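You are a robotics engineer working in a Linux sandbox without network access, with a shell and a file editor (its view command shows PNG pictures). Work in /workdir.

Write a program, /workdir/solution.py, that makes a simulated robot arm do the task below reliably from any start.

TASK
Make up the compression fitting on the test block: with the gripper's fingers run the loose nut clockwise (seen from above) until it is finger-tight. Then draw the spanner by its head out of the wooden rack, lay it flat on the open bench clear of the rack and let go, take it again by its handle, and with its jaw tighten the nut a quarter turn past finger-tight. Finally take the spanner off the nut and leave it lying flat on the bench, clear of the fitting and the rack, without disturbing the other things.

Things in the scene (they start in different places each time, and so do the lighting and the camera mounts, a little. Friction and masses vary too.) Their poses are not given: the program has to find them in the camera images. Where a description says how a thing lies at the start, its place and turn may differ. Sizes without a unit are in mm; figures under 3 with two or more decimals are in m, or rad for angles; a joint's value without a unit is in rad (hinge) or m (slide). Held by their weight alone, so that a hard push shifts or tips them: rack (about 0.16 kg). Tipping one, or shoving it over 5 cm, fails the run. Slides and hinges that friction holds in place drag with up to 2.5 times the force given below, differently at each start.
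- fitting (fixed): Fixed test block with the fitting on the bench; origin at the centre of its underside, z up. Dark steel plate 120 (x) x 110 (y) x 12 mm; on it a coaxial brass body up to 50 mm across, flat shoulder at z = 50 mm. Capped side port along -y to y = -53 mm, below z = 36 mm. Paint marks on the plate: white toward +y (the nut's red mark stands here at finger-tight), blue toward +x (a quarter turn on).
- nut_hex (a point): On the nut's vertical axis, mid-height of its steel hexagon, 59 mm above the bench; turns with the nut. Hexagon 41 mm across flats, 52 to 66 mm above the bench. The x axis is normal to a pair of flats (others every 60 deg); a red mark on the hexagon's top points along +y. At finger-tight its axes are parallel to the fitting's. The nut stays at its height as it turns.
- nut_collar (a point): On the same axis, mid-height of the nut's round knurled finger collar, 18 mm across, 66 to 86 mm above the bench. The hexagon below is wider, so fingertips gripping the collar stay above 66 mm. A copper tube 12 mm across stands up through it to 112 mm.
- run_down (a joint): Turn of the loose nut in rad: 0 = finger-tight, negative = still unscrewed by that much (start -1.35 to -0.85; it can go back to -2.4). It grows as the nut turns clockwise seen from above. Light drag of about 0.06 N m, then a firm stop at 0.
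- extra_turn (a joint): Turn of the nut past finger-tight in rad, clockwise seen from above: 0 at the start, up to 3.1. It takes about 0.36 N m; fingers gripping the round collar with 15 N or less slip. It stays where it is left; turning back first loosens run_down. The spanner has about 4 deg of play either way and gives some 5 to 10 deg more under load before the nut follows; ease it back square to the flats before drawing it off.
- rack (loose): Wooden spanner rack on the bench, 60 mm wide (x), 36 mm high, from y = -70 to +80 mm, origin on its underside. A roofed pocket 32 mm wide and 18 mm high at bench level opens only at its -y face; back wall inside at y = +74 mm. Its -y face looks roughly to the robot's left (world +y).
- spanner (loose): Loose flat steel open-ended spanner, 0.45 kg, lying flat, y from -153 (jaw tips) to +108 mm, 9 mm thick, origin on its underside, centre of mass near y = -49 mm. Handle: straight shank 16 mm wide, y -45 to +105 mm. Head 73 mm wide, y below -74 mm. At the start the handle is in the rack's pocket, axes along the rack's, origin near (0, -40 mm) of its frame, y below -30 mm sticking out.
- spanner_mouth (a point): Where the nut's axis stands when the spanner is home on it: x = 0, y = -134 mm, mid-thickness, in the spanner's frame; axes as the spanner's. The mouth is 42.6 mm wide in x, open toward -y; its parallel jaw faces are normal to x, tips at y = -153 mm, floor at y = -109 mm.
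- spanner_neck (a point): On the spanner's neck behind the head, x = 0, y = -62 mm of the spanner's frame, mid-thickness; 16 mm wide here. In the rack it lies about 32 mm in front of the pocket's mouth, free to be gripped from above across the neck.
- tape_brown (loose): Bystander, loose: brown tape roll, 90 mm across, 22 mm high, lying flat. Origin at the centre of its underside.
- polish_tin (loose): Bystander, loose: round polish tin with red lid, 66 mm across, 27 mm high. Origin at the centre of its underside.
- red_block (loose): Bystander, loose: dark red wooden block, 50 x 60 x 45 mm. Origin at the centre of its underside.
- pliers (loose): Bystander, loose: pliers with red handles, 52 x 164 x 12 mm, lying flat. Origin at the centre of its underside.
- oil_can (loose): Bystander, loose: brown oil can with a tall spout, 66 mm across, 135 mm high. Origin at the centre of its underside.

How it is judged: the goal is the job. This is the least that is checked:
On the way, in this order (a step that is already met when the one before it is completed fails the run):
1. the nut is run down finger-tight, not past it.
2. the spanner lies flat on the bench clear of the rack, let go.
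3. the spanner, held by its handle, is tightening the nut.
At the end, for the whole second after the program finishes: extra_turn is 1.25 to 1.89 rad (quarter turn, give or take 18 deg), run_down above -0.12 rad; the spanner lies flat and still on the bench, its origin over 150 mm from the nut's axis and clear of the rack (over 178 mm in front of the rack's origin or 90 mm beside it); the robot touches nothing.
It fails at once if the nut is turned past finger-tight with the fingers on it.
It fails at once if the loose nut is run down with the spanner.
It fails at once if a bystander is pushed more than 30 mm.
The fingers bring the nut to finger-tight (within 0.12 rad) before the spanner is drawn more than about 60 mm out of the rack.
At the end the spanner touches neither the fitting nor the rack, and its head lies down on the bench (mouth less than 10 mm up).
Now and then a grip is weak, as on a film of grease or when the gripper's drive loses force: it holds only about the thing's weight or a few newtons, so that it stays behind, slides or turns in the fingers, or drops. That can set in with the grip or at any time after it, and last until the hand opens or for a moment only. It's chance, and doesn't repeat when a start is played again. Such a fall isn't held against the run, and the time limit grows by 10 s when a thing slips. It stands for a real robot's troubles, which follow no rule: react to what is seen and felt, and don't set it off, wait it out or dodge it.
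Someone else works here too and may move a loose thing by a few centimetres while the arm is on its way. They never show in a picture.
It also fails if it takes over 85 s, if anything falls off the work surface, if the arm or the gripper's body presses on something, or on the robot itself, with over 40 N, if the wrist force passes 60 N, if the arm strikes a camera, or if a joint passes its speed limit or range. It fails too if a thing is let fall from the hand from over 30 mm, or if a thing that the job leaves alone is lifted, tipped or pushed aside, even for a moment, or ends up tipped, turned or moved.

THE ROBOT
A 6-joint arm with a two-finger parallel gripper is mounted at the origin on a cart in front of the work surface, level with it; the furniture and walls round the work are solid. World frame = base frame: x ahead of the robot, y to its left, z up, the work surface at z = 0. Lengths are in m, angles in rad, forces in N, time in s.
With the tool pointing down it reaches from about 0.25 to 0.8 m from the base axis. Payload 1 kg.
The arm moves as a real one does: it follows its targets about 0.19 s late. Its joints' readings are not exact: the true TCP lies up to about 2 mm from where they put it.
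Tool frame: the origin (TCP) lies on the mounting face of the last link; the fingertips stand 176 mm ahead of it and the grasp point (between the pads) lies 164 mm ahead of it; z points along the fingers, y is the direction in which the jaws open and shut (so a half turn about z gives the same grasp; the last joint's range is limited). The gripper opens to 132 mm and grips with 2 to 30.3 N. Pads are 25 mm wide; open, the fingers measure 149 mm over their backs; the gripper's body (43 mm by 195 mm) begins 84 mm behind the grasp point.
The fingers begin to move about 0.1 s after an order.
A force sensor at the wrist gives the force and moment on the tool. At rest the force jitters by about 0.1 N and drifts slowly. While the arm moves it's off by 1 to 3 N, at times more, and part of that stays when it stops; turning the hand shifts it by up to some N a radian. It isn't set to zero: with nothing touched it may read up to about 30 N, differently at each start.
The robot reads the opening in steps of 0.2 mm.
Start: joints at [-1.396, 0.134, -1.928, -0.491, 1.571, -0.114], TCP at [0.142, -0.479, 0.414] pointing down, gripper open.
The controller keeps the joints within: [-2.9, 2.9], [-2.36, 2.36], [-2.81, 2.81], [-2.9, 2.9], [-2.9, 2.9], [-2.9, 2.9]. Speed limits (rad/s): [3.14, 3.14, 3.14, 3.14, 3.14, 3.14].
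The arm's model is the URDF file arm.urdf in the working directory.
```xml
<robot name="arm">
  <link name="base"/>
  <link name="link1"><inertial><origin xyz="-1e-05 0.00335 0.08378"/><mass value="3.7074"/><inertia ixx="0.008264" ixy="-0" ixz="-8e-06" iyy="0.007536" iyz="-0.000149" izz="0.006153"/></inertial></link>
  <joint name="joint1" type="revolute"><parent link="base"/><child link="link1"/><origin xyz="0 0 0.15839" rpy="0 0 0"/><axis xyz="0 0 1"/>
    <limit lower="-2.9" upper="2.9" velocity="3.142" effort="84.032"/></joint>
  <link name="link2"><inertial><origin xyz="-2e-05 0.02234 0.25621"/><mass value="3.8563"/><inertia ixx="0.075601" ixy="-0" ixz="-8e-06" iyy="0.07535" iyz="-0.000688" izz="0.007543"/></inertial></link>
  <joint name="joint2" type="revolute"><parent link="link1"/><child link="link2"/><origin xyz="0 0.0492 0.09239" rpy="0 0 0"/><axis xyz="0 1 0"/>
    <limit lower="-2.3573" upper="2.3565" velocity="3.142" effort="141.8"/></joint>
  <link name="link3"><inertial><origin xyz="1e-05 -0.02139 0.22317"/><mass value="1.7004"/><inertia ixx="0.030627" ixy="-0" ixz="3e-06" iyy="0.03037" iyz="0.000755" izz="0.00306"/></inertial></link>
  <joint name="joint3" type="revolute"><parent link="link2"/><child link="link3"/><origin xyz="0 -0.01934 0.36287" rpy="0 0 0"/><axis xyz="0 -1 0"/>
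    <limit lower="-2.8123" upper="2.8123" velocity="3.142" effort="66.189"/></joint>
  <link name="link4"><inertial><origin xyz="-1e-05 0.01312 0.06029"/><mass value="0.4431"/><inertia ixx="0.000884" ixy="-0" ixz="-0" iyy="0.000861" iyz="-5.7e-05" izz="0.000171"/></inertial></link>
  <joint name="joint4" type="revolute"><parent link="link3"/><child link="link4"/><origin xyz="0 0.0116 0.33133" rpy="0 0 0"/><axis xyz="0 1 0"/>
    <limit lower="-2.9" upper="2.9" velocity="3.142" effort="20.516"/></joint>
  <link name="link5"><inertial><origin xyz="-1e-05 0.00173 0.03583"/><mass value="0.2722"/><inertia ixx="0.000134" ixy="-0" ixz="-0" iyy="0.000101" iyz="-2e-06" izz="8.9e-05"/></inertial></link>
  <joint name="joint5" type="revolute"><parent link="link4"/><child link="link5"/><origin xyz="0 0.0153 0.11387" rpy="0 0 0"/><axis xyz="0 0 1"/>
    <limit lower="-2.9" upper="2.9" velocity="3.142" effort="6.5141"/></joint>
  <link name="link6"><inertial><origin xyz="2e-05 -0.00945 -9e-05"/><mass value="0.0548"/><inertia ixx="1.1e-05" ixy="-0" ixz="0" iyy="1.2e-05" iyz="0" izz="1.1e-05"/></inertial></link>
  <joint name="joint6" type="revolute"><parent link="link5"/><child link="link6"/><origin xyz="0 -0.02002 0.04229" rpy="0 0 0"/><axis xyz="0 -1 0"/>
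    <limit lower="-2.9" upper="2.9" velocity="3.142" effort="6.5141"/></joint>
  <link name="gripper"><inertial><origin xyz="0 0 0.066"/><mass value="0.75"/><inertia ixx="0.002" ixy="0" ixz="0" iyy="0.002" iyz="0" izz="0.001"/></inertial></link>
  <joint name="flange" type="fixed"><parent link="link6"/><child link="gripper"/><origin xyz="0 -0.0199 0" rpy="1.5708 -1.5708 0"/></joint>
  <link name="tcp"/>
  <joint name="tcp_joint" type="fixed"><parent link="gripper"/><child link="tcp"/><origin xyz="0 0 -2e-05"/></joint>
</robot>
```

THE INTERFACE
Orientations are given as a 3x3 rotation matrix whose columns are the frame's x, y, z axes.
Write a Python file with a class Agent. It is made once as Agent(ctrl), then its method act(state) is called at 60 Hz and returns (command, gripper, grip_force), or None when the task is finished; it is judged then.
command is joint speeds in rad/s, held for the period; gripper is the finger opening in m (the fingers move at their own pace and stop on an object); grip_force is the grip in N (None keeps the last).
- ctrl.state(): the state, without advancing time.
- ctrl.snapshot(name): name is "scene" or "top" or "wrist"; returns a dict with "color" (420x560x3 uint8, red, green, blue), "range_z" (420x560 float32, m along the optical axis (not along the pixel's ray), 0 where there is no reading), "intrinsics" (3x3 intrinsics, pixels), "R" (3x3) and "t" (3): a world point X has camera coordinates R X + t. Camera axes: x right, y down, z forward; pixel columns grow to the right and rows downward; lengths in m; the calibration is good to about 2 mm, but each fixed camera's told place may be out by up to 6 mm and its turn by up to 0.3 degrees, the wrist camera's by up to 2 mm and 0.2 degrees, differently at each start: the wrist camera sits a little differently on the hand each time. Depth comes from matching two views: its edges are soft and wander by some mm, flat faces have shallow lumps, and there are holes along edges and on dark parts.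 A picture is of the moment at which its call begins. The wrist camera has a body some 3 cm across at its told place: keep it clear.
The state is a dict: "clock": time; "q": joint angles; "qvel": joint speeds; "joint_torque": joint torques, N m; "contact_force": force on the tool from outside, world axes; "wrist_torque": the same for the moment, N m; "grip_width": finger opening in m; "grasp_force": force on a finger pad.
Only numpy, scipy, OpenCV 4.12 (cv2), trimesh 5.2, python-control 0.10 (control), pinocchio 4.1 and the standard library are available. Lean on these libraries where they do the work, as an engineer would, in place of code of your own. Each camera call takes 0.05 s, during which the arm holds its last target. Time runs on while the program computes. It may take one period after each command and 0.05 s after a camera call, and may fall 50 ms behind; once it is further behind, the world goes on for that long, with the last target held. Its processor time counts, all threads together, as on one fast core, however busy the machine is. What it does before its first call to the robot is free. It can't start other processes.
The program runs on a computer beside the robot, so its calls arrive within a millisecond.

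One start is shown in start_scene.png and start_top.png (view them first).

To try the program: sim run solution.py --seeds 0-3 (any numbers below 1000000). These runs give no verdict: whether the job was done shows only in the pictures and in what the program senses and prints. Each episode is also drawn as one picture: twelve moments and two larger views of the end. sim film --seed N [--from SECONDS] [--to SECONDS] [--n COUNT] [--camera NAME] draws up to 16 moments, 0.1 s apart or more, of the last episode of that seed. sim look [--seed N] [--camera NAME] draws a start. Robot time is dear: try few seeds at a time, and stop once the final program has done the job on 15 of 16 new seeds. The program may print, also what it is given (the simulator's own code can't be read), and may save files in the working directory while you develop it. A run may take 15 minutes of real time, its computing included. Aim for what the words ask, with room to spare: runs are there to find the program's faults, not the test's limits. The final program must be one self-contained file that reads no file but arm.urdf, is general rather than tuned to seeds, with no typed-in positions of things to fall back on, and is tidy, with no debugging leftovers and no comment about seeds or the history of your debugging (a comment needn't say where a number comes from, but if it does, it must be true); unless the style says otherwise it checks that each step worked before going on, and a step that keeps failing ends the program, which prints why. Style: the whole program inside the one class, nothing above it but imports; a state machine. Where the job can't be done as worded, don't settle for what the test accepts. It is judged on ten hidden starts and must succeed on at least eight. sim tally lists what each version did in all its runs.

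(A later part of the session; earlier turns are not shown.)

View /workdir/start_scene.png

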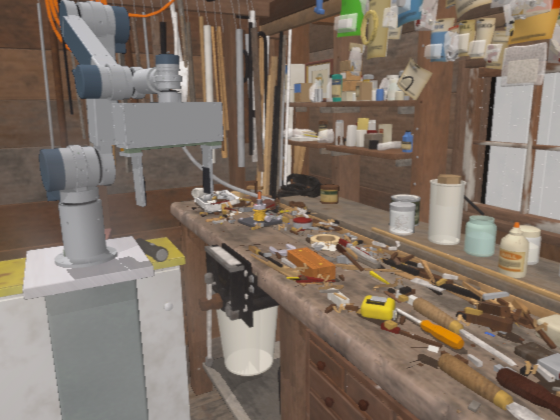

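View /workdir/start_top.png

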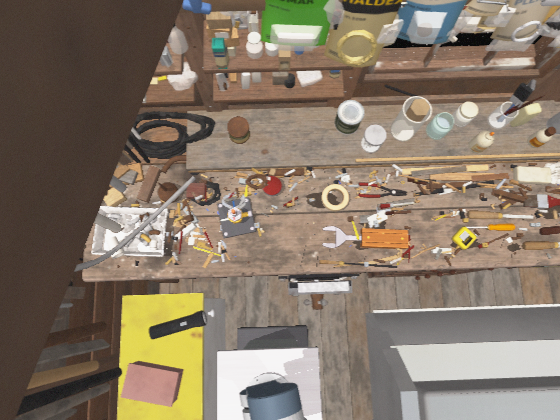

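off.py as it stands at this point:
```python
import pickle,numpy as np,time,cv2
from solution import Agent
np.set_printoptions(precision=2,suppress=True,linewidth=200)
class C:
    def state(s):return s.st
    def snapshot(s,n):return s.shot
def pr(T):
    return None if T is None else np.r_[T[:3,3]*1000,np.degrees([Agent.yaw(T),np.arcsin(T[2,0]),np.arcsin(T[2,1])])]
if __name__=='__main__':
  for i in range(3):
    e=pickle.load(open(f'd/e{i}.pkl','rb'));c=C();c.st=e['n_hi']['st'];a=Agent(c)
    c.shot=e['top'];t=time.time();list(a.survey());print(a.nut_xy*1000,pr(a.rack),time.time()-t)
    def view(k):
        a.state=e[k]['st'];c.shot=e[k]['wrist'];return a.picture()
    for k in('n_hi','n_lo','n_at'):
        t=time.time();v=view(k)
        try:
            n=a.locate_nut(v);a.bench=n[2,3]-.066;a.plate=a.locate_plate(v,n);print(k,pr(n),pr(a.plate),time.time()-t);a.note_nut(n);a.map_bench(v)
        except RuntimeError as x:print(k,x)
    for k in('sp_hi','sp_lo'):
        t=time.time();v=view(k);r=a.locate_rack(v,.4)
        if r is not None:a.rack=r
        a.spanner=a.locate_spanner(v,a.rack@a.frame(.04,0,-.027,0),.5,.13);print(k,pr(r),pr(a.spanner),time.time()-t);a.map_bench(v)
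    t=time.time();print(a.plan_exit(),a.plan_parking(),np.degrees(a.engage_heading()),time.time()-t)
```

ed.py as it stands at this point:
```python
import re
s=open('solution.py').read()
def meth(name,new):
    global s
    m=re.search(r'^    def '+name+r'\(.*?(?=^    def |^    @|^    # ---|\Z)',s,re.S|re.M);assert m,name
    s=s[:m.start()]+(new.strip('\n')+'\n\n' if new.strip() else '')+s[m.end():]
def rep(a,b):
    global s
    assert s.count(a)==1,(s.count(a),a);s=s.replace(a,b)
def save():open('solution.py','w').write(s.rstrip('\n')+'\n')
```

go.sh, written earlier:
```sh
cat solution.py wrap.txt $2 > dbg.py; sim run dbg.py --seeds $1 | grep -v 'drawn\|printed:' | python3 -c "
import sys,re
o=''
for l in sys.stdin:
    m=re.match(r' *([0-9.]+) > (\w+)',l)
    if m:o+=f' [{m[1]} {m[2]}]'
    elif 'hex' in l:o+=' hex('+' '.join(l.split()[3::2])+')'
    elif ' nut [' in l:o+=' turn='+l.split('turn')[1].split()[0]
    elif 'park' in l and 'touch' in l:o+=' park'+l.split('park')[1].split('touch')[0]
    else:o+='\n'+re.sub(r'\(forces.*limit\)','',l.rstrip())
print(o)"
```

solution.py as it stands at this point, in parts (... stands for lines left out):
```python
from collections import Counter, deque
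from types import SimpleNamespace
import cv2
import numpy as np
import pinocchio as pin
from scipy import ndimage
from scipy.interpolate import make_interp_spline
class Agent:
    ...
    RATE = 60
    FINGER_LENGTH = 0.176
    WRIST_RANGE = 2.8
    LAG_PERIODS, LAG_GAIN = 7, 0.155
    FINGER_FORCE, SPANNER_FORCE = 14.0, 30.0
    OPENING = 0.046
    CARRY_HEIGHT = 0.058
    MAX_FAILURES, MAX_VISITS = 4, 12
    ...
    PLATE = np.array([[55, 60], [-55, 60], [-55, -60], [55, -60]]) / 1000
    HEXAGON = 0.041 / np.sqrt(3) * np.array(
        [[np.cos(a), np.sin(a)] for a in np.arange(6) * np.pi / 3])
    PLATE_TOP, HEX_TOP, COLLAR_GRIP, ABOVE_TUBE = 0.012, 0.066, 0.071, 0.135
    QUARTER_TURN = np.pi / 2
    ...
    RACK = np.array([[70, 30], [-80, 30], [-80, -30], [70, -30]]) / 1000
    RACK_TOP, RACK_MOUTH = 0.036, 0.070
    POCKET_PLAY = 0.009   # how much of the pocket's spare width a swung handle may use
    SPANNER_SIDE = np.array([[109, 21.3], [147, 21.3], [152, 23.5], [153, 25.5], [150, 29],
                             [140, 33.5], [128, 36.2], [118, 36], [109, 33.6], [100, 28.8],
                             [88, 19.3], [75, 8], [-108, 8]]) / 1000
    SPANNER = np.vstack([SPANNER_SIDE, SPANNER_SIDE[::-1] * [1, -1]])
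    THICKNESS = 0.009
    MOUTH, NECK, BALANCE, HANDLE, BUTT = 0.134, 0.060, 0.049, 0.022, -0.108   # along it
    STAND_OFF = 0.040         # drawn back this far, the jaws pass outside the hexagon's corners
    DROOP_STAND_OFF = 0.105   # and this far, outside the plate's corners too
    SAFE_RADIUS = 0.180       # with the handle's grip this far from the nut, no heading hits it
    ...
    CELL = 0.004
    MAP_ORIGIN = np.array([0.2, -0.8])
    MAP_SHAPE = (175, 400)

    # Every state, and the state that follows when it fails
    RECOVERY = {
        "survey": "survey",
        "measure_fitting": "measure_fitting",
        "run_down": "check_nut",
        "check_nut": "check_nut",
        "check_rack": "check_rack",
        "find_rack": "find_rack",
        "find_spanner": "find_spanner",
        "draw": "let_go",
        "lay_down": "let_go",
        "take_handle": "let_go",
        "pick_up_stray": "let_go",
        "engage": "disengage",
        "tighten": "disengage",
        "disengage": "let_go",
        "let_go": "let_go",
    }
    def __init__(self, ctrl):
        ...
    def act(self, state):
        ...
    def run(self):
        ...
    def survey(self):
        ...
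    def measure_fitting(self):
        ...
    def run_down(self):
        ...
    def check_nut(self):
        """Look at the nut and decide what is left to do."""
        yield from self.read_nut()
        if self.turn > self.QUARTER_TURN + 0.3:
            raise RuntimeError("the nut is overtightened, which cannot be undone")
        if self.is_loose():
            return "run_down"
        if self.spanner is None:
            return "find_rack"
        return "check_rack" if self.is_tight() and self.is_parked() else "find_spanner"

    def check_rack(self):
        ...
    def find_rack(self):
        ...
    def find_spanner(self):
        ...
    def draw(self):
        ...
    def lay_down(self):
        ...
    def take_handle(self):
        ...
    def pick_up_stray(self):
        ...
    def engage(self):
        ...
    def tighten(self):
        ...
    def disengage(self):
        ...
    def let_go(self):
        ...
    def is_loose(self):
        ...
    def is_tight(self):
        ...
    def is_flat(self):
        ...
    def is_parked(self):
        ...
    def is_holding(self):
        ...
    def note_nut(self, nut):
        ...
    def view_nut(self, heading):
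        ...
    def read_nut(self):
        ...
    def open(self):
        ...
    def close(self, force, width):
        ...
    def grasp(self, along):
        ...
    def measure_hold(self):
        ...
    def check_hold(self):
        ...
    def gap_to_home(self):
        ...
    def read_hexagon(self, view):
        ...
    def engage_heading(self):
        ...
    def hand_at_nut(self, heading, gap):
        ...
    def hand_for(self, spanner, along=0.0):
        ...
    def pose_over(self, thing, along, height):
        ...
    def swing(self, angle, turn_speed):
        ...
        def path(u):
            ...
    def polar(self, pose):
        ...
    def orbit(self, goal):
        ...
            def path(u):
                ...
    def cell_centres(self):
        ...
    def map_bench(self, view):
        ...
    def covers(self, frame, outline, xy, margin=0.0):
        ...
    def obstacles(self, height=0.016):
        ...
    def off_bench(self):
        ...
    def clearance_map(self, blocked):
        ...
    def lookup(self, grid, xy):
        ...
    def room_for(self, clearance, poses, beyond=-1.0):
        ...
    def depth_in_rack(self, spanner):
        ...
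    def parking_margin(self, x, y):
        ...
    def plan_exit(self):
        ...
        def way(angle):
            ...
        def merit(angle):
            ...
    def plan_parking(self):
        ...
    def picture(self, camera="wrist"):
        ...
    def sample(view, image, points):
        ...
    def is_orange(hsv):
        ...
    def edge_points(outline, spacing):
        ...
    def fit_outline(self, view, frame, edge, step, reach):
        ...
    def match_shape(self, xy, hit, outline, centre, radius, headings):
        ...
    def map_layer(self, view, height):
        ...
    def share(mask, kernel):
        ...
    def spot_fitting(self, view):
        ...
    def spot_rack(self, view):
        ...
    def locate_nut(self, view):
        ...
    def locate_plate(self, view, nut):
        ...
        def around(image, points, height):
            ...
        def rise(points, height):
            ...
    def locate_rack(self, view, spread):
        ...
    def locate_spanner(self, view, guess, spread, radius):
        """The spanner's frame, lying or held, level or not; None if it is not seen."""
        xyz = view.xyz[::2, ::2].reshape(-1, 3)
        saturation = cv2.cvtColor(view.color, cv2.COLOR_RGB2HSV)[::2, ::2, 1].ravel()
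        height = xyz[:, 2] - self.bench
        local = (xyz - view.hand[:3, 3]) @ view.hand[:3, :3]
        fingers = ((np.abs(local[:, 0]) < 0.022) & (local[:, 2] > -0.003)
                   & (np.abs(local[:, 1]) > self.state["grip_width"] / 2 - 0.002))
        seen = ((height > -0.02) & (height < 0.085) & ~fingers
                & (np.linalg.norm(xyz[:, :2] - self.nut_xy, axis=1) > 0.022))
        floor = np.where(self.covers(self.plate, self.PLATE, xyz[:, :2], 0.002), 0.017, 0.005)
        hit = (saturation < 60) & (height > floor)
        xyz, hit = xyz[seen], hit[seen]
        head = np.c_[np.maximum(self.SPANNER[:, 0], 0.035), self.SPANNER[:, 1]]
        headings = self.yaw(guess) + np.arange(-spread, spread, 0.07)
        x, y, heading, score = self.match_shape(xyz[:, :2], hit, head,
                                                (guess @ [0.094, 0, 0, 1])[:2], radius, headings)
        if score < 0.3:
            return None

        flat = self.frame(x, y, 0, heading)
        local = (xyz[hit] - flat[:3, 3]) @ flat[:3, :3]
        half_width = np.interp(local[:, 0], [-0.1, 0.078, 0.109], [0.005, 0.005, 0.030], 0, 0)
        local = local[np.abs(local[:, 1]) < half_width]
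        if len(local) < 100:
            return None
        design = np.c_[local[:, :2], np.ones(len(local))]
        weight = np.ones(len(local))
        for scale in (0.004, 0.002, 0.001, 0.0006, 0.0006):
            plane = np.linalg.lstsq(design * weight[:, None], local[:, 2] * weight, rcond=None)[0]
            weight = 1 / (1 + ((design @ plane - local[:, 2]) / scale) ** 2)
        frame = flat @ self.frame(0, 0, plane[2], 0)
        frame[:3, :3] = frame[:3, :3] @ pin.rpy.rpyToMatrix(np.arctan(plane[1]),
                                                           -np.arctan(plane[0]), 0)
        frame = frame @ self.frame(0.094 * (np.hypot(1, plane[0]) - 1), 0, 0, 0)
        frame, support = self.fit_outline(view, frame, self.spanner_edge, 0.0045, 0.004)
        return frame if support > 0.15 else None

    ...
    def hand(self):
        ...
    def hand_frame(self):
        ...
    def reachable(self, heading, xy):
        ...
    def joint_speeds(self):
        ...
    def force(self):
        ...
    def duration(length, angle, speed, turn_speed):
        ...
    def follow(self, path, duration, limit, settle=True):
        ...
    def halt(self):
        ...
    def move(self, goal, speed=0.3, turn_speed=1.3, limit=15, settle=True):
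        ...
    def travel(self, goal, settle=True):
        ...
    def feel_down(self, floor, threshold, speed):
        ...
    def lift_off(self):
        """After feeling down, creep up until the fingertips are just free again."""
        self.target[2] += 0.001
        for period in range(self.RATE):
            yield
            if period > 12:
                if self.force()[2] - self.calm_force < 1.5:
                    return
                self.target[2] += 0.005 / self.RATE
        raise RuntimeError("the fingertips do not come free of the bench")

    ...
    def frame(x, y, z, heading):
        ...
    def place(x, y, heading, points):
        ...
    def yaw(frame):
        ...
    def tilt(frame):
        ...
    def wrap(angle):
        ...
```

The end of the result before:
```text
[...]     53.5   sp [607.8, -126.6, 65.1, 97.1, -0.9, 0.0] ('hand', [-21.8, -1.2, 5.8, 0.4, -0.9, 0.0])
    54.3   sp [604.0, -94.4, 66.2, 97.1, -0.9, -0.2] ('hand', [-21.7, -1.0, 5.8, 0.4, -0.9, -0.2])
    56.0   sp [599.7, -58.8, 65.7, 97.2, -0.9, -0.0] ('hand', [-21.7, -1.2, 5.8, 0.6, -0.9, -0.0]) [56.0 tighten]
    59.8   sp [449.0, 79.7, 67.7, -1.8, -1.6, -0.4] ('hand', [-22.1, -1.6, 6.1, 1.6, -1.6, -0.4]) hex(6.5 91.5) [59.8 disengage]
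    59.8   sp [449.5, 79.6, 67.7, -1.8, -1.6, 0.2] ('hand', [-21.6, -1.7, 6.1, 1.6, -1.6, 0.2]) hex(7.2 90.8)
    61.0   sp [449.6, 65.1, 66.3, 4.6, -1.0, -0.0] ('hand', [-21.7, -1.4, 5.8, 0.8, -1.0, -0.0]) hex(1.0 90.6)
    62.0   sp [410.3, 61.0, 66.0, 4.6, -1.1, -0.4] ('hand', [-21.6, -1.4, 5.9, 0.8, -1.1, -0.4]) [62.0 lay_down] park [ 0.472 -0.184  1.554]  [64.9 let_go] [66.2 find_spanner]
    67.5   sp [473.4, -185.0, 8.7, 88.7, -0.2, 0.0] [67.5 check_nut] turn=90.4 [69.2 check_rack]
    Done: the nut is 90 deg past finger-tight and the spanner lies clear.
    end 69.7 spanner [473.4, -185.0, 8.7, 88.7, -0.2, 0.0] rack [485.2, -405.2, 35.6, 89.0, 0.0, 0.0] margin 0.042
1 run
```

```bash
cd /workdir; python3 pl.py 4.9_11 22 43; cp o2.png oa.png; python3 pl.py 4.9_11 24 32
```

View /workdir/pics/part_1_101.png

View /workdir/o.png

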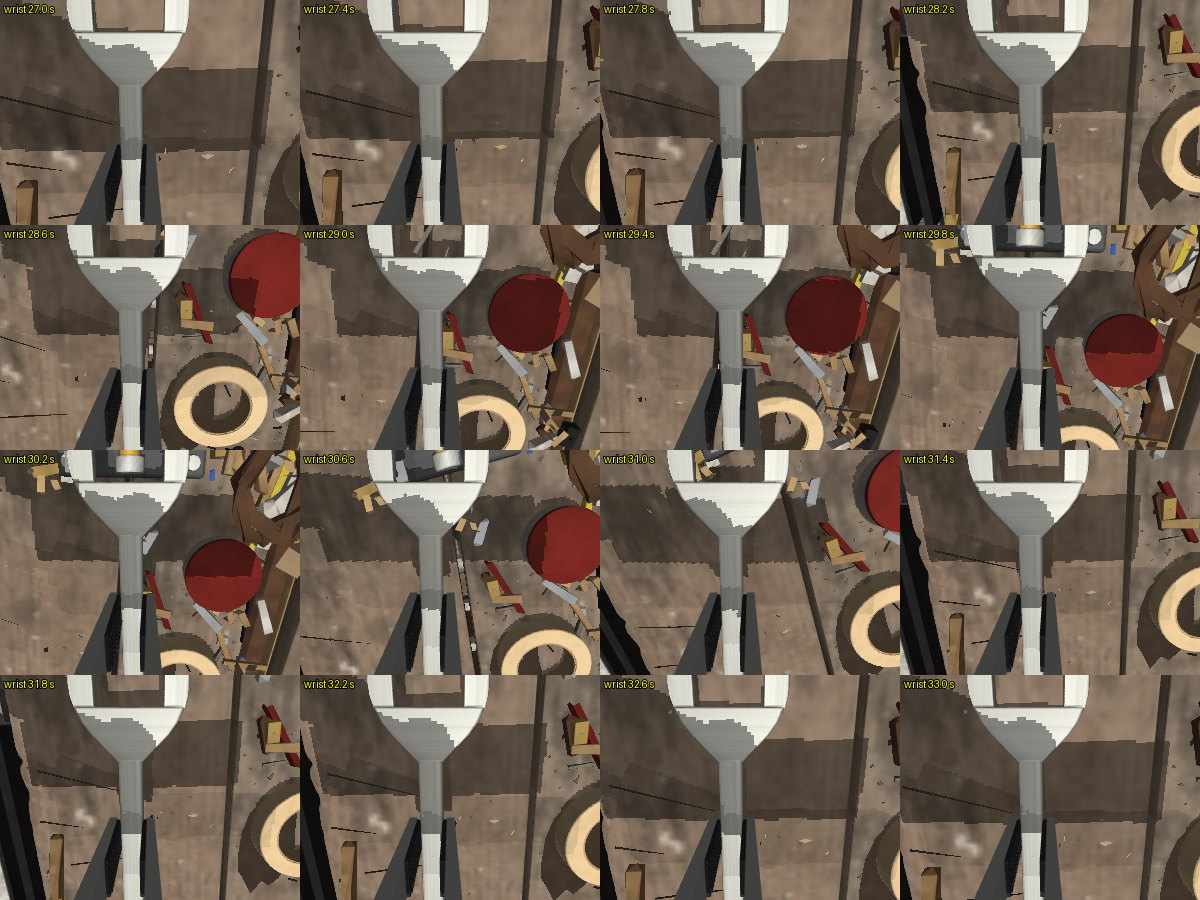

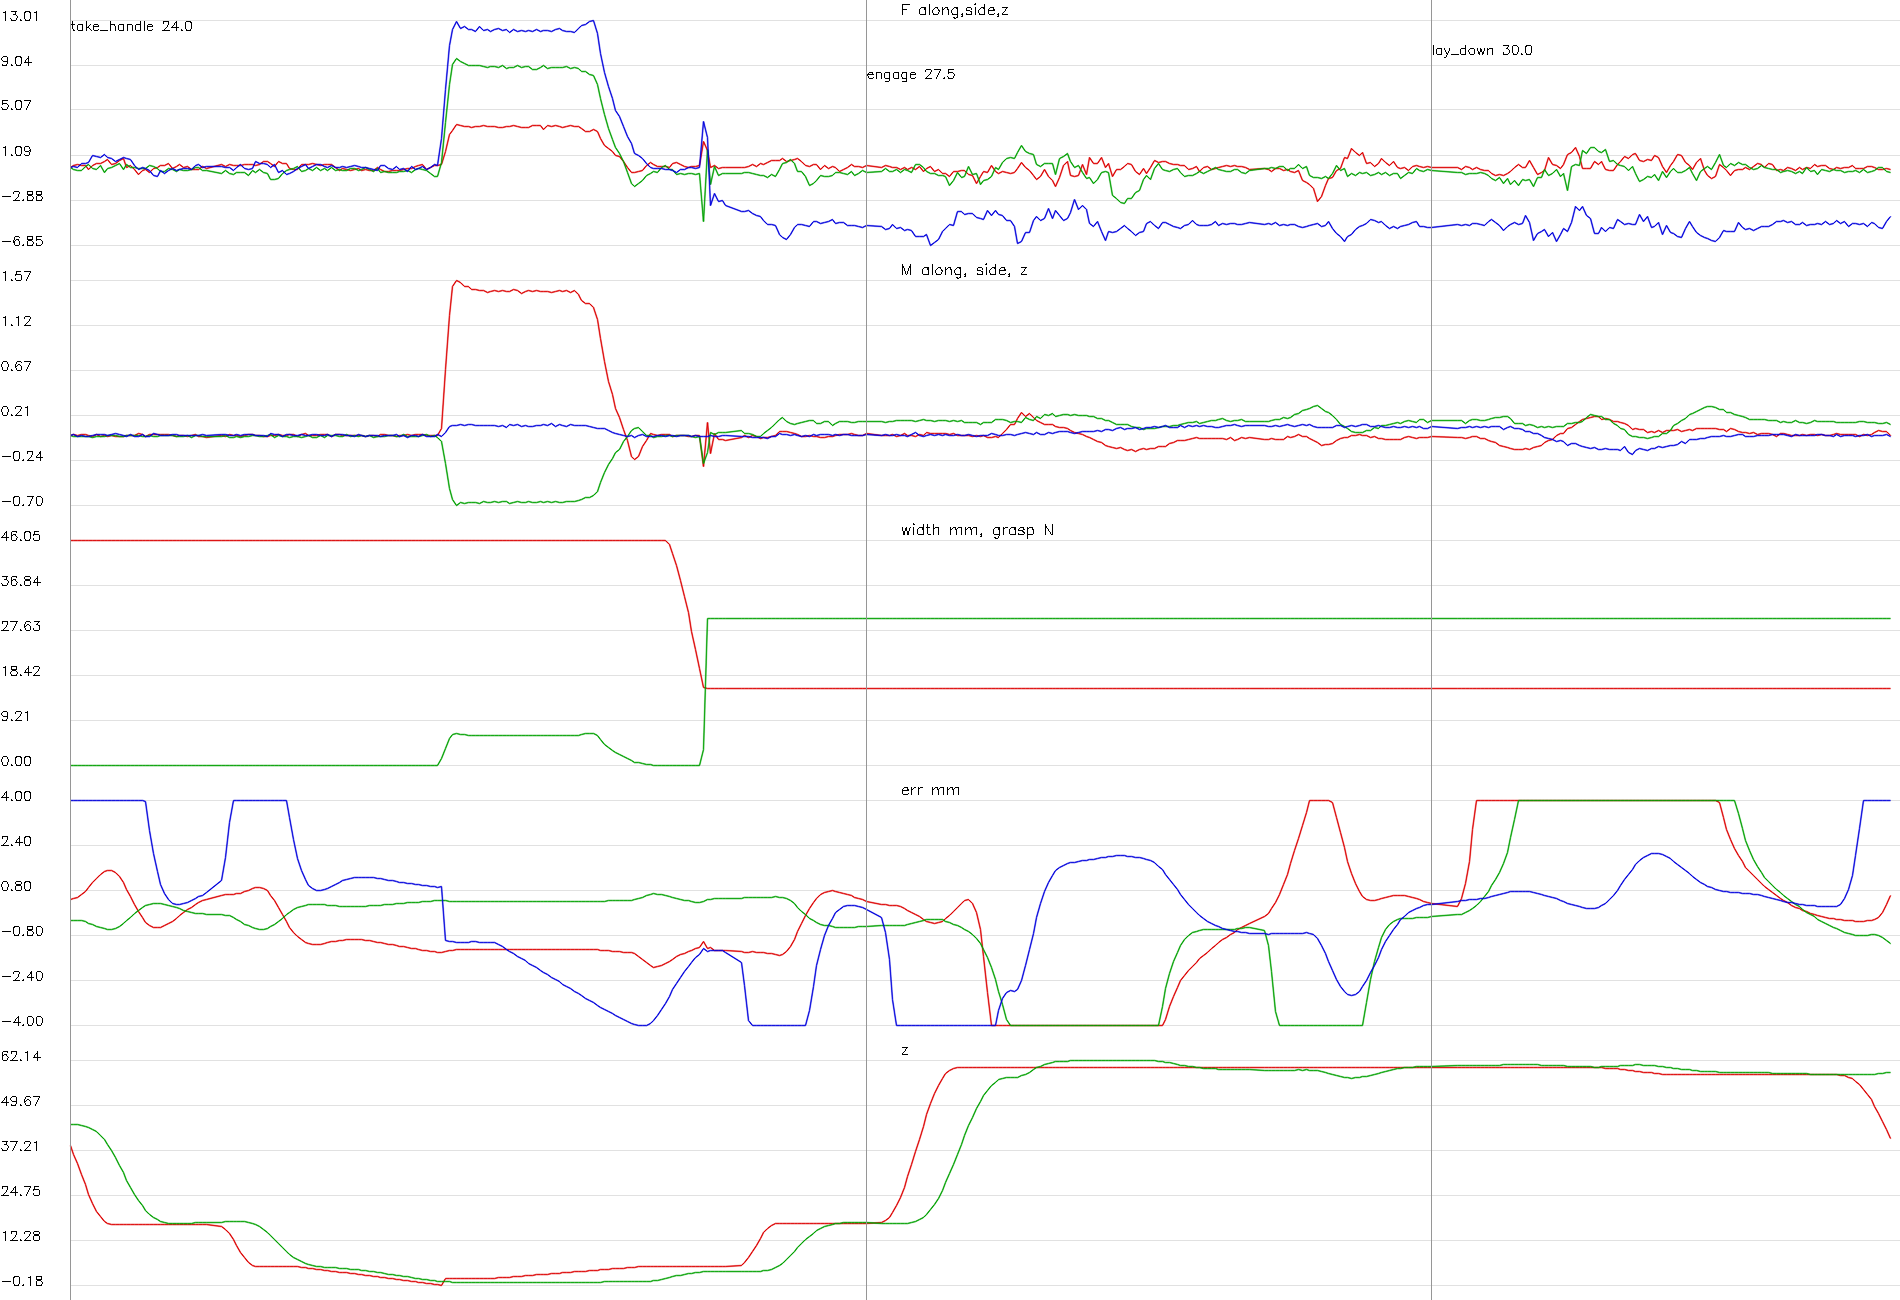

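```bash
cd /workdir; cat > ih.py <<'E'
import pickle,glob,numpy as np,time
from off import *
E=[];ts=[]
for f in sorted(glob.glob('L/*.pkl')):
    d=pickle.load(open(f,'rb'));P=d['pics'];c=C();c.st=P[0]['st'];a=Agent(c)
    for p in P:
        if p['shot']['intrinsics'][0,0]<420 or p['mem']['spanner'] is None or p['name'] in('check_nut','check_rack','find_rack'):continue
        a.__dict__.update(p['mem']);a.state=p['st'];c.shot=p['shot'];v=a.picture();t=time.time()
        held=a.in_hand is not None
        g=v.hand@a.in_hand if held else a.spanner
        s=a.locate_spanner(v,g,.35 if held else .6,.05 if held else .1);ts.append(time.time()-t)
        if s is None:print(f,p['name'],p['t'],None);continue
        sup=a.fit_outline(v,s,a.spanner_edge,.0045,.004)[1];x=(np.linalg.inv(v.hand)@s)[0,3]*1000
        E.append(sup)
        if held and min(abs(x+22),abs(x+59.5))>2:print(f,p['name'],'%.1f'%p['t'],'x %.1f sup %.2f'%(x,sup),pr(s)[4])
print(len(E),np.percentile(E,[0,1,5,50]),np.mean(ts))
E
python3 ih.py; cat > e7.py <<'E'
from ed import *
rep('''        xyz, hit = xyz[seen], hit[seen]
        head =''','''        upward = np.flatnonzero(seen)[np.argsort(height[seen])]   # so that the topmost counts
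        xyz, hit = xyz[upward], hit[upward]
        head =''')
rep('''        frame = frame @ self.frame(0.094 * (np.hypot(1, plane[0]) - 1), 0, 0, 0)
        frame, support = self.fit_outline(view, frame, self.spanner_edge, 0.0045, 0.004)
        return frame if support > 0.15 else None
''','''        # The match is least sure lengthwise, so the edges are fitted from several starts.
        fits = [self.fit_outline(view, frame @ self.frame(shift, 0, 0, 0), self.spanner_edge,
                                 0.0045, 0.004) for shift in (-0.012, -0.006, 0, 0.006, 0.012)]
        frame, support = max(fits, key=lambda fit: fit[1])
        return frame if support > 0.15 else None
''')
rep('''                if self.force()[2] - self.calm_force < 1.5:
                    return
''','''                if self.force()[2] - self.calm_force < 4:
                    self.target[2] = self.hand()[2] + 0.001
                    return
''')
save()
E
python3 e7.py; echo; python3 ih.py
```

```text
L/17.3_5.pkl find_spanner 45.95 None
L/17.3_5.pkl find_spanner 47.1667 None
L/17.3_5.pkl find_spanner 48.5833 None
L/17.3_5.pkl find_spanner 49.95 None
L/17.3_5.pkl find_spanner 51.3 None
L/17.3_5.pkl find_spanner 52.6667 None
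L/17.3_5.pkl find_spanner 54.0333 None
L/17.3_5.pkl find_spanner 55.3667 None
L/4.9_11.pkl engage 30.0 x -29.5 sup 0.41 -0.9748790010757116
L/4.9_11.pkl disengage 30.0 x -31.6 sup 0.42 -0.9604764855134661
L/4.9_11.pkl disengage 42.2 x -29.2 sup 0.42 -0.8520091359699342
394 [0.3  0.36 0.37 0.42] 0.016804950154242822

L/17.3_5.pkl find_spanner 45.95 None
L/17.3_5.pkl find_spanner 47.1667 None
L/17.3_5.pkl find_spanner 48.5833 None
L/17.3_5.pkl find_spanner 49.95 None
L/17.3_5.pkl find_spanner 51.3 None
L/17.3_5.pkl find_spanner 52.6667 None
L/17.3_5.pkl find_spanner 54.0333 None
L/17.3_5.pkl find_spanner 55.3667 None
394 [0.3  0.36 0.37 0.42] 0.028555571736387945
```

```bash
cd /workdir; bash go.sh 101 | cut -c1-170 | grep -v "^ *[0-9.]*   sp [^(]*$" | head -30; sim run solution.py --seeds 200-207 | grep -v printed
```

```text

seed 101: ran (46.79 s, 0.06 s of it while the program computed)
  peaks : {'wrist_N': 18.02, 'joint_speed': 0.78}
    tag 4.9_11 [0.0 survey] [0.0 measure_fitting] turn=-64.3 [4.6 run_down] turn=-0.9 [10.5 find_rack] [12.2 find_spanner]
    17.1   sp [483.4, -363.6, 9.3, 89.6, -0.2, -0.0] ('hand', [-59.3, -0.6, 8.0, 0.1, -0.2, -0.0])
    19.6   sp [488.7, -215.8, 13.2, 89.2, -0.1, -0.1] ('hand', [-59.1, -1.0, 7.9, 0.3, -0.1, -0.1]) [19.6 lay_down] park [ 0.496 -0.184  1.554]  [20.4 let_go] [21.4 find_
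    26.7   sp [494.8, -184.3, 9.0, 89.0, -0.2, 0.1] ('hand', [-22.3, -0.8, 8.3, 0.3, -0.2, 0.1])
    27.3   sp [497.1, -185.2, 22.9, 89.1, -0.7, -0.3] ('hand', [-22.1, -1.0, 8.4, 0.4, -0.7, -0.3]) [27.3 engage]
    29.0   sp [607.7, -126.6, 64.7, 97.1, -0.7, -0.2] ('hand', [-22.2, -1.2, 8.4, 0.5, -0.7, -0.2])
    29.8   sp [603.9, -94.5, 65.8, 97.0, -0.7, -0.1] ('hand', [-22.3, -0.9, 8.4, 0.3, -0.7, -0.1])
    31.5   sp [599.8, -58.6, 65.2, 97.3, -0.6, -0.1] ('hand', [-22.1, -1.2, 8.4, 0.6, -0.6, -0.1]) [31.5 tighten]
    35.3   sp [449.4, 79.7, 67.1, -1.8, -1.3, -0.1] ('hand', [-22.2, -1.7, 8.6, 1.5, -1.3, -0.1]) hex(7.0 91.0) [35.3 disengage]
    35.3   sp [449.4, 79.7, 67.2, -1.8, -1.4, 0.1] ('hand', [-22.1, -1.7, 8.7, 1.5, -1.4, 0.1]) hex(7.0 91.0)
    36.6   sp [449.7, 65.5, 65.9, 4.5, -1.0, -0.1] ('hand', [-22.0, -1.2, 8.5, 0.8, -1.0, -0.1]) hex(0.7 91.0)
    37.6   sp [410.2, 61.2, 65.6, 4.6, -1.2, -0.1] ('hand', [-22.0, -1.5, 8.7, 0.9, -1.2, -0.1]) [37.6 lay_down] park [ 0.472 -0.184  1.554]  [40.4 let_go] [41.8 find_spa
    Done: the nut is 91 deg past finger-tight and the spanner lies clear.
    end 45.3417 spanner [472.0, -184.3, 8.7, 88.8, -0.2, 0.2] rack [485.2, -405.2, 35.6, 89.0, 0.0, 0.0] margin 0.043
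1 run
seed 200: ran (49.0 s)
  peaks (forces smoothed over 0.04 s; joint_speed as a share of its limit): {'wrist_N': 20.98, 'joint_speed': 0.77}
    Done: the nut is 90 deg past finger-tight and the spanner lies clear.
seed 201: ran (47.67 s, 0.13 s of it while the program computed)
  peaks (forces smoothed over 0.04 s; joint_speed as a share of its limit): {'wrist_N': 19.12, 'joint_speed': 0.79}
    Done: the nut is 91 deg past finger-tight and the spanner lies clear.
seed 202: ran (46.75 s, 0.1 s of it while the program computed)
  peaks (forces smoothed over 0.04 s; joint_speed as a share of its limit): {'wrist_N': 21.9, 'joint_speed': 0.78}
    Done: the nut is 93 deg past finger-tight and the spanner lies clear.
seed 203: ran (45.37 s)
  peaks (forces smoothed over 0.04 s; joint_speed as a share of its limit): {'wrist_N': 20.59, 'joint_speed': 0.79}
    Done: the nut is 92 deg past finger-tight and the spanner lies clear.
seed 204: ran (47.12 s, 0.07 s of it while the program computed)
  peaks (forces smoothed over 0.04 s; joint_speed as a share of its limit): {'wrist_N': 16.15, 'joint_speed': 0.77}
    Done: the nut is 93 deg past finger-tight and the spanner lies clear.
seed 205: ran (47.65 s, 0.13 s of it while the program computed)
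  peaks (forces smoothed over 0.04 s; joint_speed as a share of its limit): {'wrist_N': 16.05, 'joint_speed': 0.78}
    Done: the nut is 90 deg past finger-tight and the spanner lies clear.
seed 206: ran (47.63 s, 0.14 s of it while the program computed)
  peaks (forces smoothed over 0.04 s; joint_speed as a share of its limit): {'wrist_N': 18.83, 'joint_speed': 0.78}
    Done: the nut is 89 deg past finger-tight and the spanner lies clear.
seed 207: ran (49.37 s)
  peaks (forces smoothed over 0.04 s; joint_speed as a share of its limit): {'wrist_N': 15.03, 'joint_speed': 0.77}
    Done: the nut is 92 deg past finger-tight and the spanner lies clear.
seed 200 drawn, picture: /workdir/pics/film_79_200.png
seed 201 drawn, picture: /workdir/pics/film_79_201.png
seed 202 drawn, picture: /workdir/pics/film_79_202.png
seed 203 drawn, picture: /workdir/pics/film_79_203.png
seed 204 drawn, picture: /workdir/pics/film_79_204.png
seed 205 drawn, picture: /workdir/pics/film_79_205.png
seed 206 drawn, picture: /workdir/pics/film_79_206.png
seed 207 drawn, picture: /workdir/pics/film_79_207.png
8 run
```

```bash
cd /workdir; sim run solution.py --seeds 208-215 | grep -v 'printed\|drawn'; python3 - <<'E'
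import cv2,glob,numpy as np
ims=[]
for s in range(200,216):
    im=cv2.imread(sorted(glob.glob(f'pics/film_*_{s}.png'))[-1])[675:]
    a=np.hstack([cv2.resize(im[:,:600],(440,330)),cv2.resize(im[130:330,770:1070],(495,330),interpolation=cv2.INTER_CUBIC)])
    cv2.putText(a,str(s),(5,320),0,.9,(0,255,0),2);ims.append(a)
for n,k in(('oa',0),('ob',8)):cv2.imwrite(n+'.png',np.vstack([np.hstack(ims[i:i+2]) for i in range(k,k+8,2)]))
E
sim tally solution.py
```

View /workdir/oa.png

View /workdir/ob.png

```text
seed 208: ran (55.44 s, 0.11 s of it while the program computed)
  peaks (forces smoothed over 0.04 s; joint_speed as a share of its limit): {'wrist_N': 21.9, 'joint_speed': 0.78}
    28.0 s, take_handle: the spanner has slipped: 0 mm along, 5 deg off level
    Done: the nut is 93 deg past finger-tight and the spanner lies clear.
seed 209: ran (48.04 s, 0.06 s of it while the program computed)
  peaks (forces smoothed over 0.04 s; joint_speed as a share of its limit): {'wrist_N': 21.22, 'joint_speed': 0.78}
    Done: the nut is 91 deg past finger-tight and the spanner lies clear.
seed 210: ran (55.08 s, 0.12 s of it while the program computed)
  peaks (forces smoothed over 0.04 s; joint_speed as a share of its limit): {'wrist_N': 21.31, 'joint_speed': 0.78}
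    27.4 s, take_handle: the spanner has slipped: 0 mm along, 5 deg off level
    Done: the nut is 90 deg past finger-tight and the spanner lies clear.
seed 211: ran (66.35 s)
  peaks (forces smoothed over 0.04 s; joint_speed as a share of its limit): {'wrist_N': 23.79, 'joint_speed': 0.78}
    26.9 s, take_handle: the spanner has slipped: 0 mm along, 6 deg off level
    36.4 s, engage: the spanner has slipped: 0 mm along, 6 deg off level
    Done: the nut is 91 deg past finger-tight and the spanner lies clear.
seed 212: ran (46.12 s)
  peaks (forces smoothed over 0.04 s; joint_speed as a share of its limit): {'wrist_N': 20.0, 'joint_speed': 0.78}
    Done: the nut is 92 deg past finger-tight and the spanner lies clear.
seed 213: ran (48.33 s)
  peaks (forces smoothed over 0.04 s; joint_speed as a share of its limit): {'wrist_N': 22.93, 'joint_speed': 0.79}
    Done: the nut is 92 deg past finger-tight and the spanner lies clear.
seed 214: ran (46.31 s, 0.11 s of it while the program computed)
  peaks (forces smoothed over 0.04 s; joint_speed as a share of its limit): {'wrist_N': 16.67, 'joint_speed': 0.78}
    Done: the nut is 92 deg past finger-tight and the spanner lies clear.
seed 215: ran (46.58 s, 0.06 s of it while the program computed)
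  peaks (forces smoothed over 0.04 s; joint_speed as a share of its limit): {'wrist_N': 17.7, 'joint_speed': 0.78}
    Done: the nut is 89 deg past finger-tight and the spanner lies clear.
8 run
versions 1-3: 19 runs
version 4, cap.py: 9 runs, on seeds 16-24; peak wrist force 0 N, highest fall 0 mm, largest shift of a thing to be left alone 0 mm
version 5, dbg.py: 2 runs, on seeds 2-3; peak wrist force 20 N, highest fall 0 mm, largest shift of a thing to be left alone 0 mm
version 6, dbg.py: 6 runs, on seeds 4-9; peak wrist force 24 N, highest fall 0 mm, largest shift of a thing to be left alone 0 mm
version 7, dbg.py: 8 runs, on seeds 10-17; peak wrist force 21 N, highest fall 0 mm, largest shift of a thing to be left alone 0 mm
version 8, dbg.py: 6 runs, on seeds 10,12-16; peak wrist force 22 N, highest fall 28 mm, largest shift of a thing to be left alone 0 mm
version 9, dbg.py: 4 runs, on seeds 0,5,9,14; peak wrist force 23 N, highest fall 1 mm, largest shift of a thing to be left alone 1 mm
version 10, dbg.py: 4 runs, on seeds 0,5,9,14; peak wrist force 23 N, highest fall 553 mm, largest shift of a thing to be left alone 1 mm
version 11, dbg.py: 3 runs, on seeds 0,9,11; peak wrist force 22 N, highest fall 574 mm, largest shift of a thing to be left alone 10 mm
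version 12, solution.py: 8 runs, on seeds 100-107; peak wrist force 23 N, highest fall 8 mm, largest shift of a thing to be left alone 0 mm
version 13, dbg.py: 1 runs, on seeds 101; peak wrist force 18 N, highest fall 0 mm, largest shift of a thing to be left alone 0 mm
version 14, dbg.py: 1 runs, on seeds 101; peak wrist force 18 N, highest fall 0 mm, largest shift of a thing to be left alone 0 mm
version 15, solution.py as it stands: 16 runs, on seeds 200-215; peak wrist force 24 N, highest fall 0 mm, largest shift of a thing to be left alone 0 mm
```

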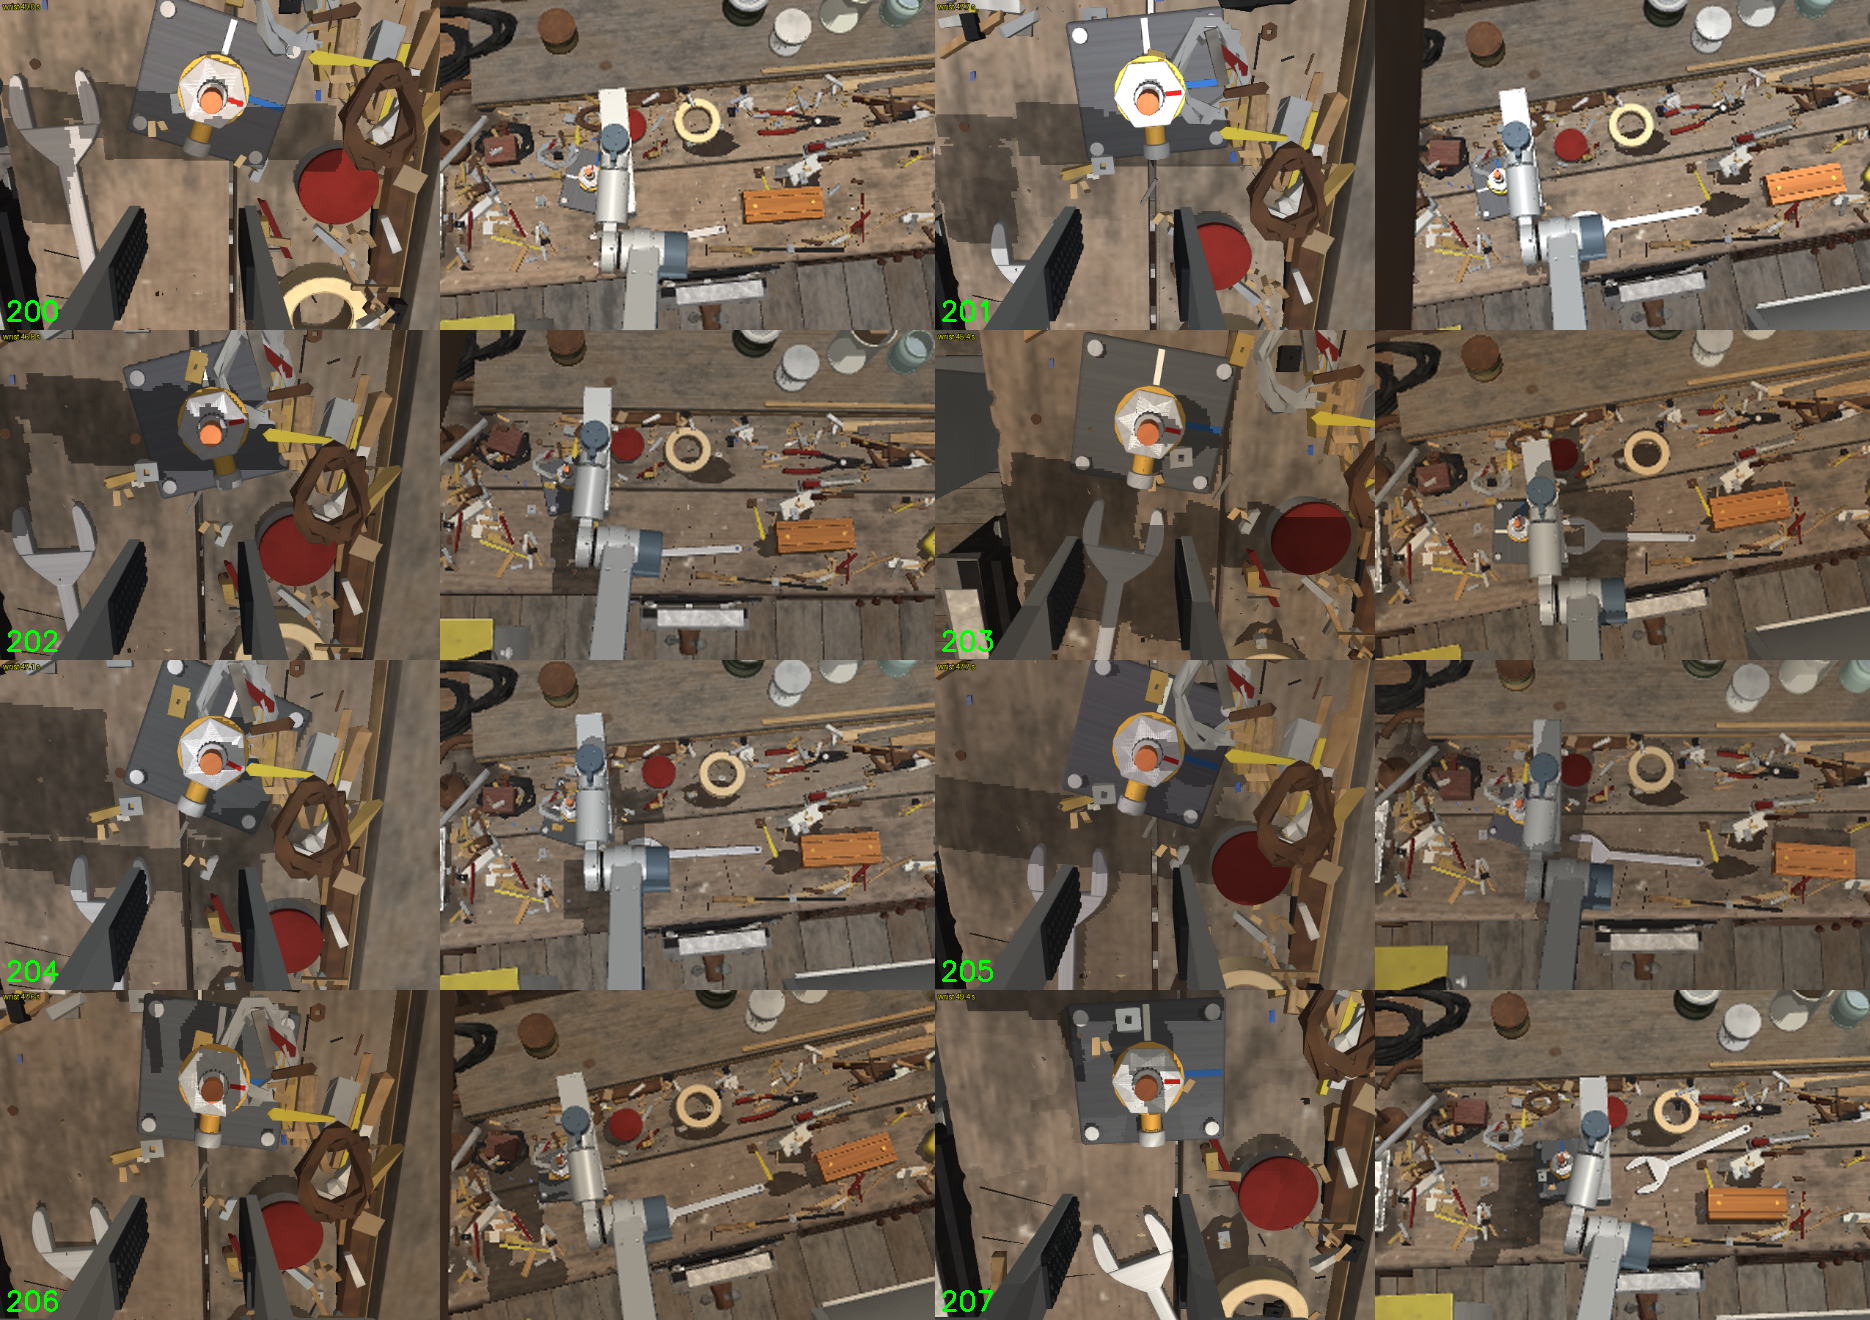

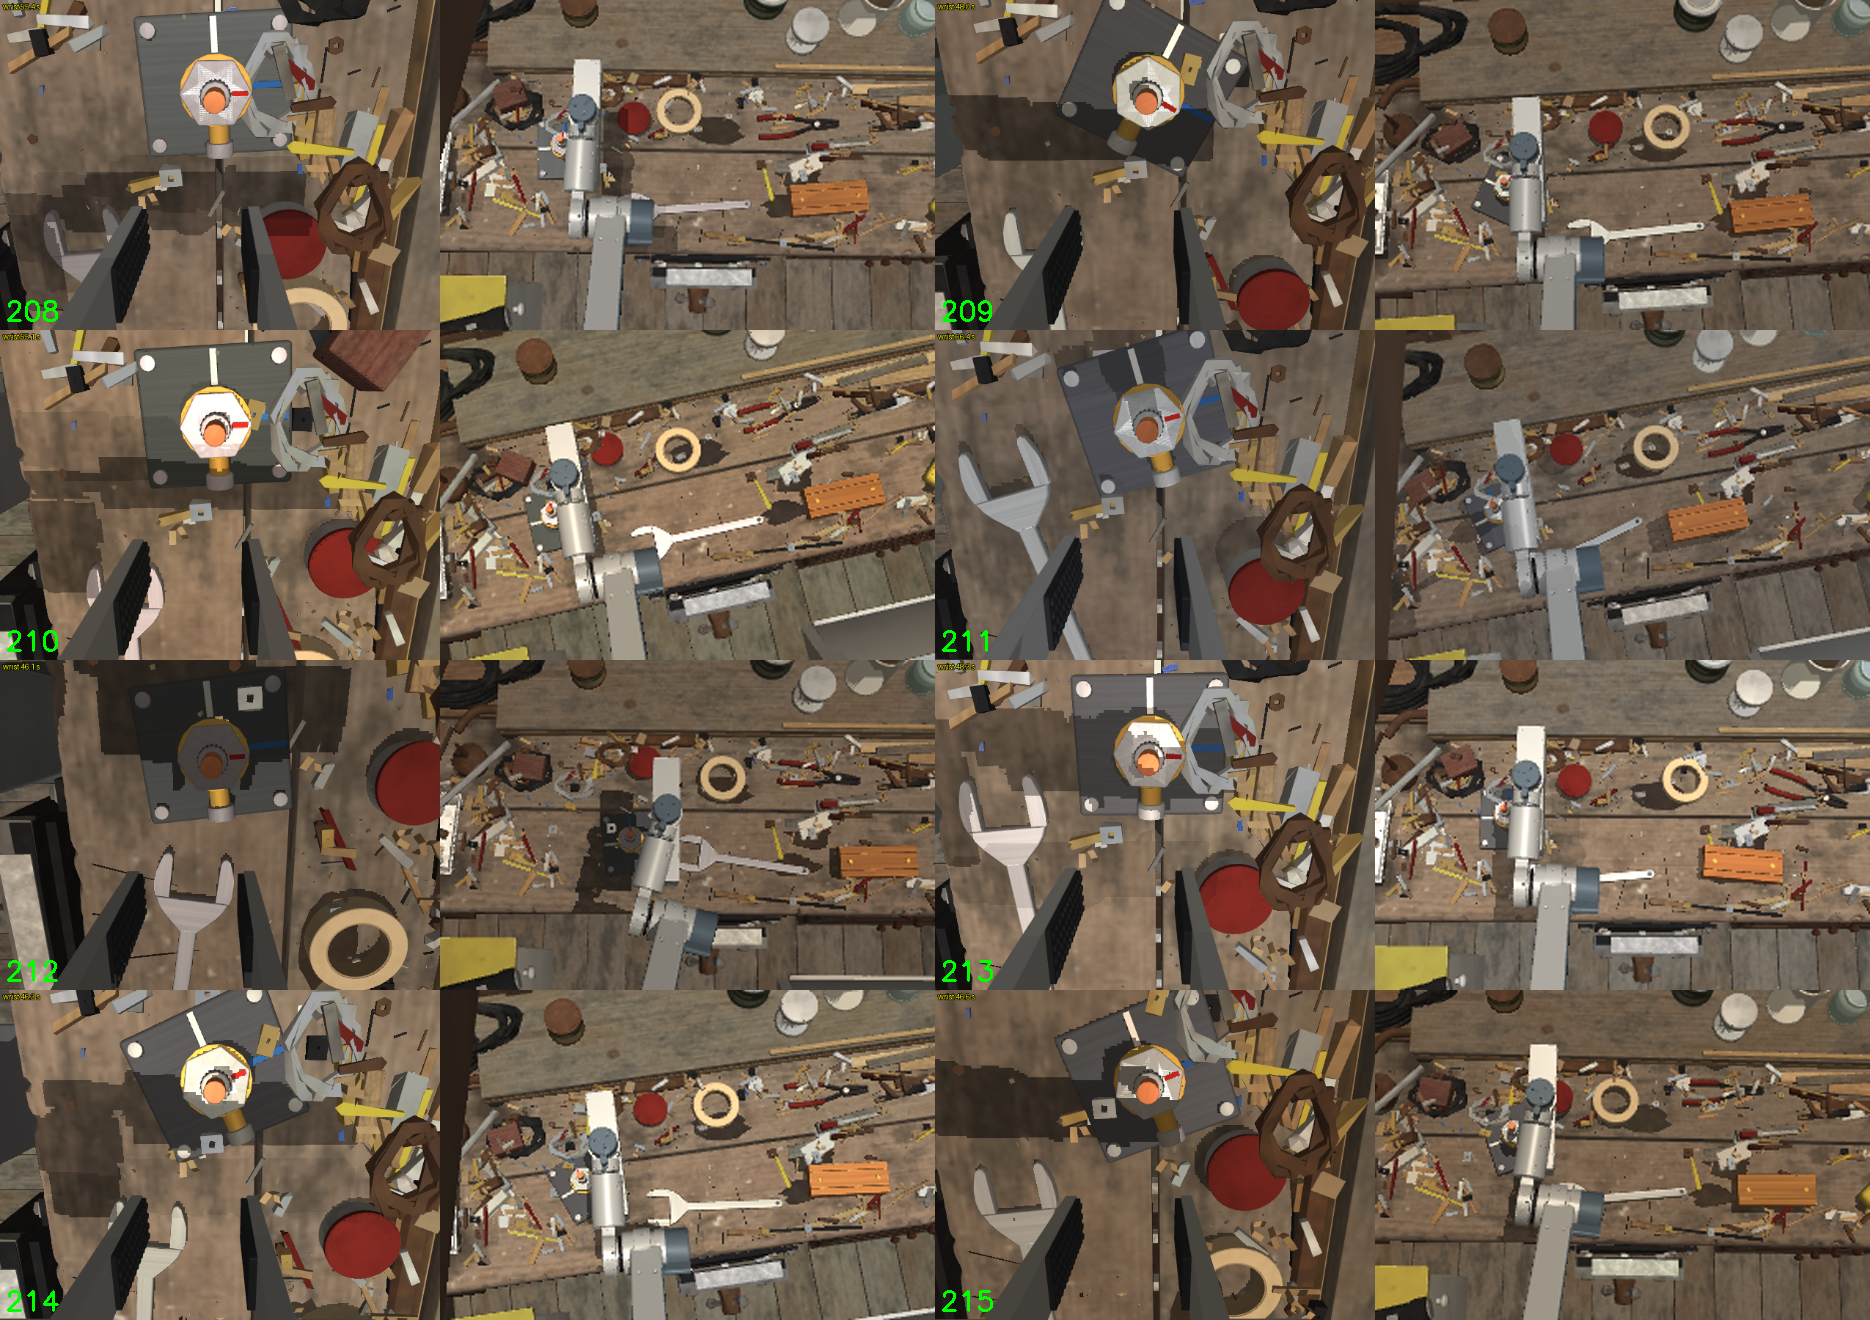

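```bash
cd /workdir; rm -rf L d __pycache__ cap.py cmp.py dbg.py e[0-9].py ed.py ex.py go.sh hx.py ih.py inj.txt k.py lag.py off.py ortho.py pl.py rd.py rk.py rl.py rp.py st.py top.py v.py v2.py ba.py wrap.txt o.png o2.png o3.png oa.png ob.png; ls; head -12 solution.py; grep -n -i 'seed\|debug\|print(' solution.py; sim tally solution.py | tail -1
```

```text
arm.urdf
pics
solution.py
start_scene.png
start_top.png
from collections import Counter, deque
from types import SimpleNamespace

import cv2
import numpy as np
import pinocchio as pin
from scipy import ndimage
from scipy.interpolate import make_interp_spline


class Agent:
    """Makes up a compression fitting: finger-tight by hand, then a quarter turn by spanner.
129:                print(f"Stopping: the job keeps coming back to {name}.")
135:                print(f"{self.state['clock']:.1f} s, {name}: {fault}")
137:                    print(f"Stopping: {name} keeps failing.")
140:        print(f"Done: the nut is {np.degrees(self.turn):.0f} deg past finger-tight "
version 15, solution.py as it stands: 16 runs, on seeds 200-215; peak wrist force 24 N, highest fall 0 mm, largest shift of a thing to be left alone 0 mm
```

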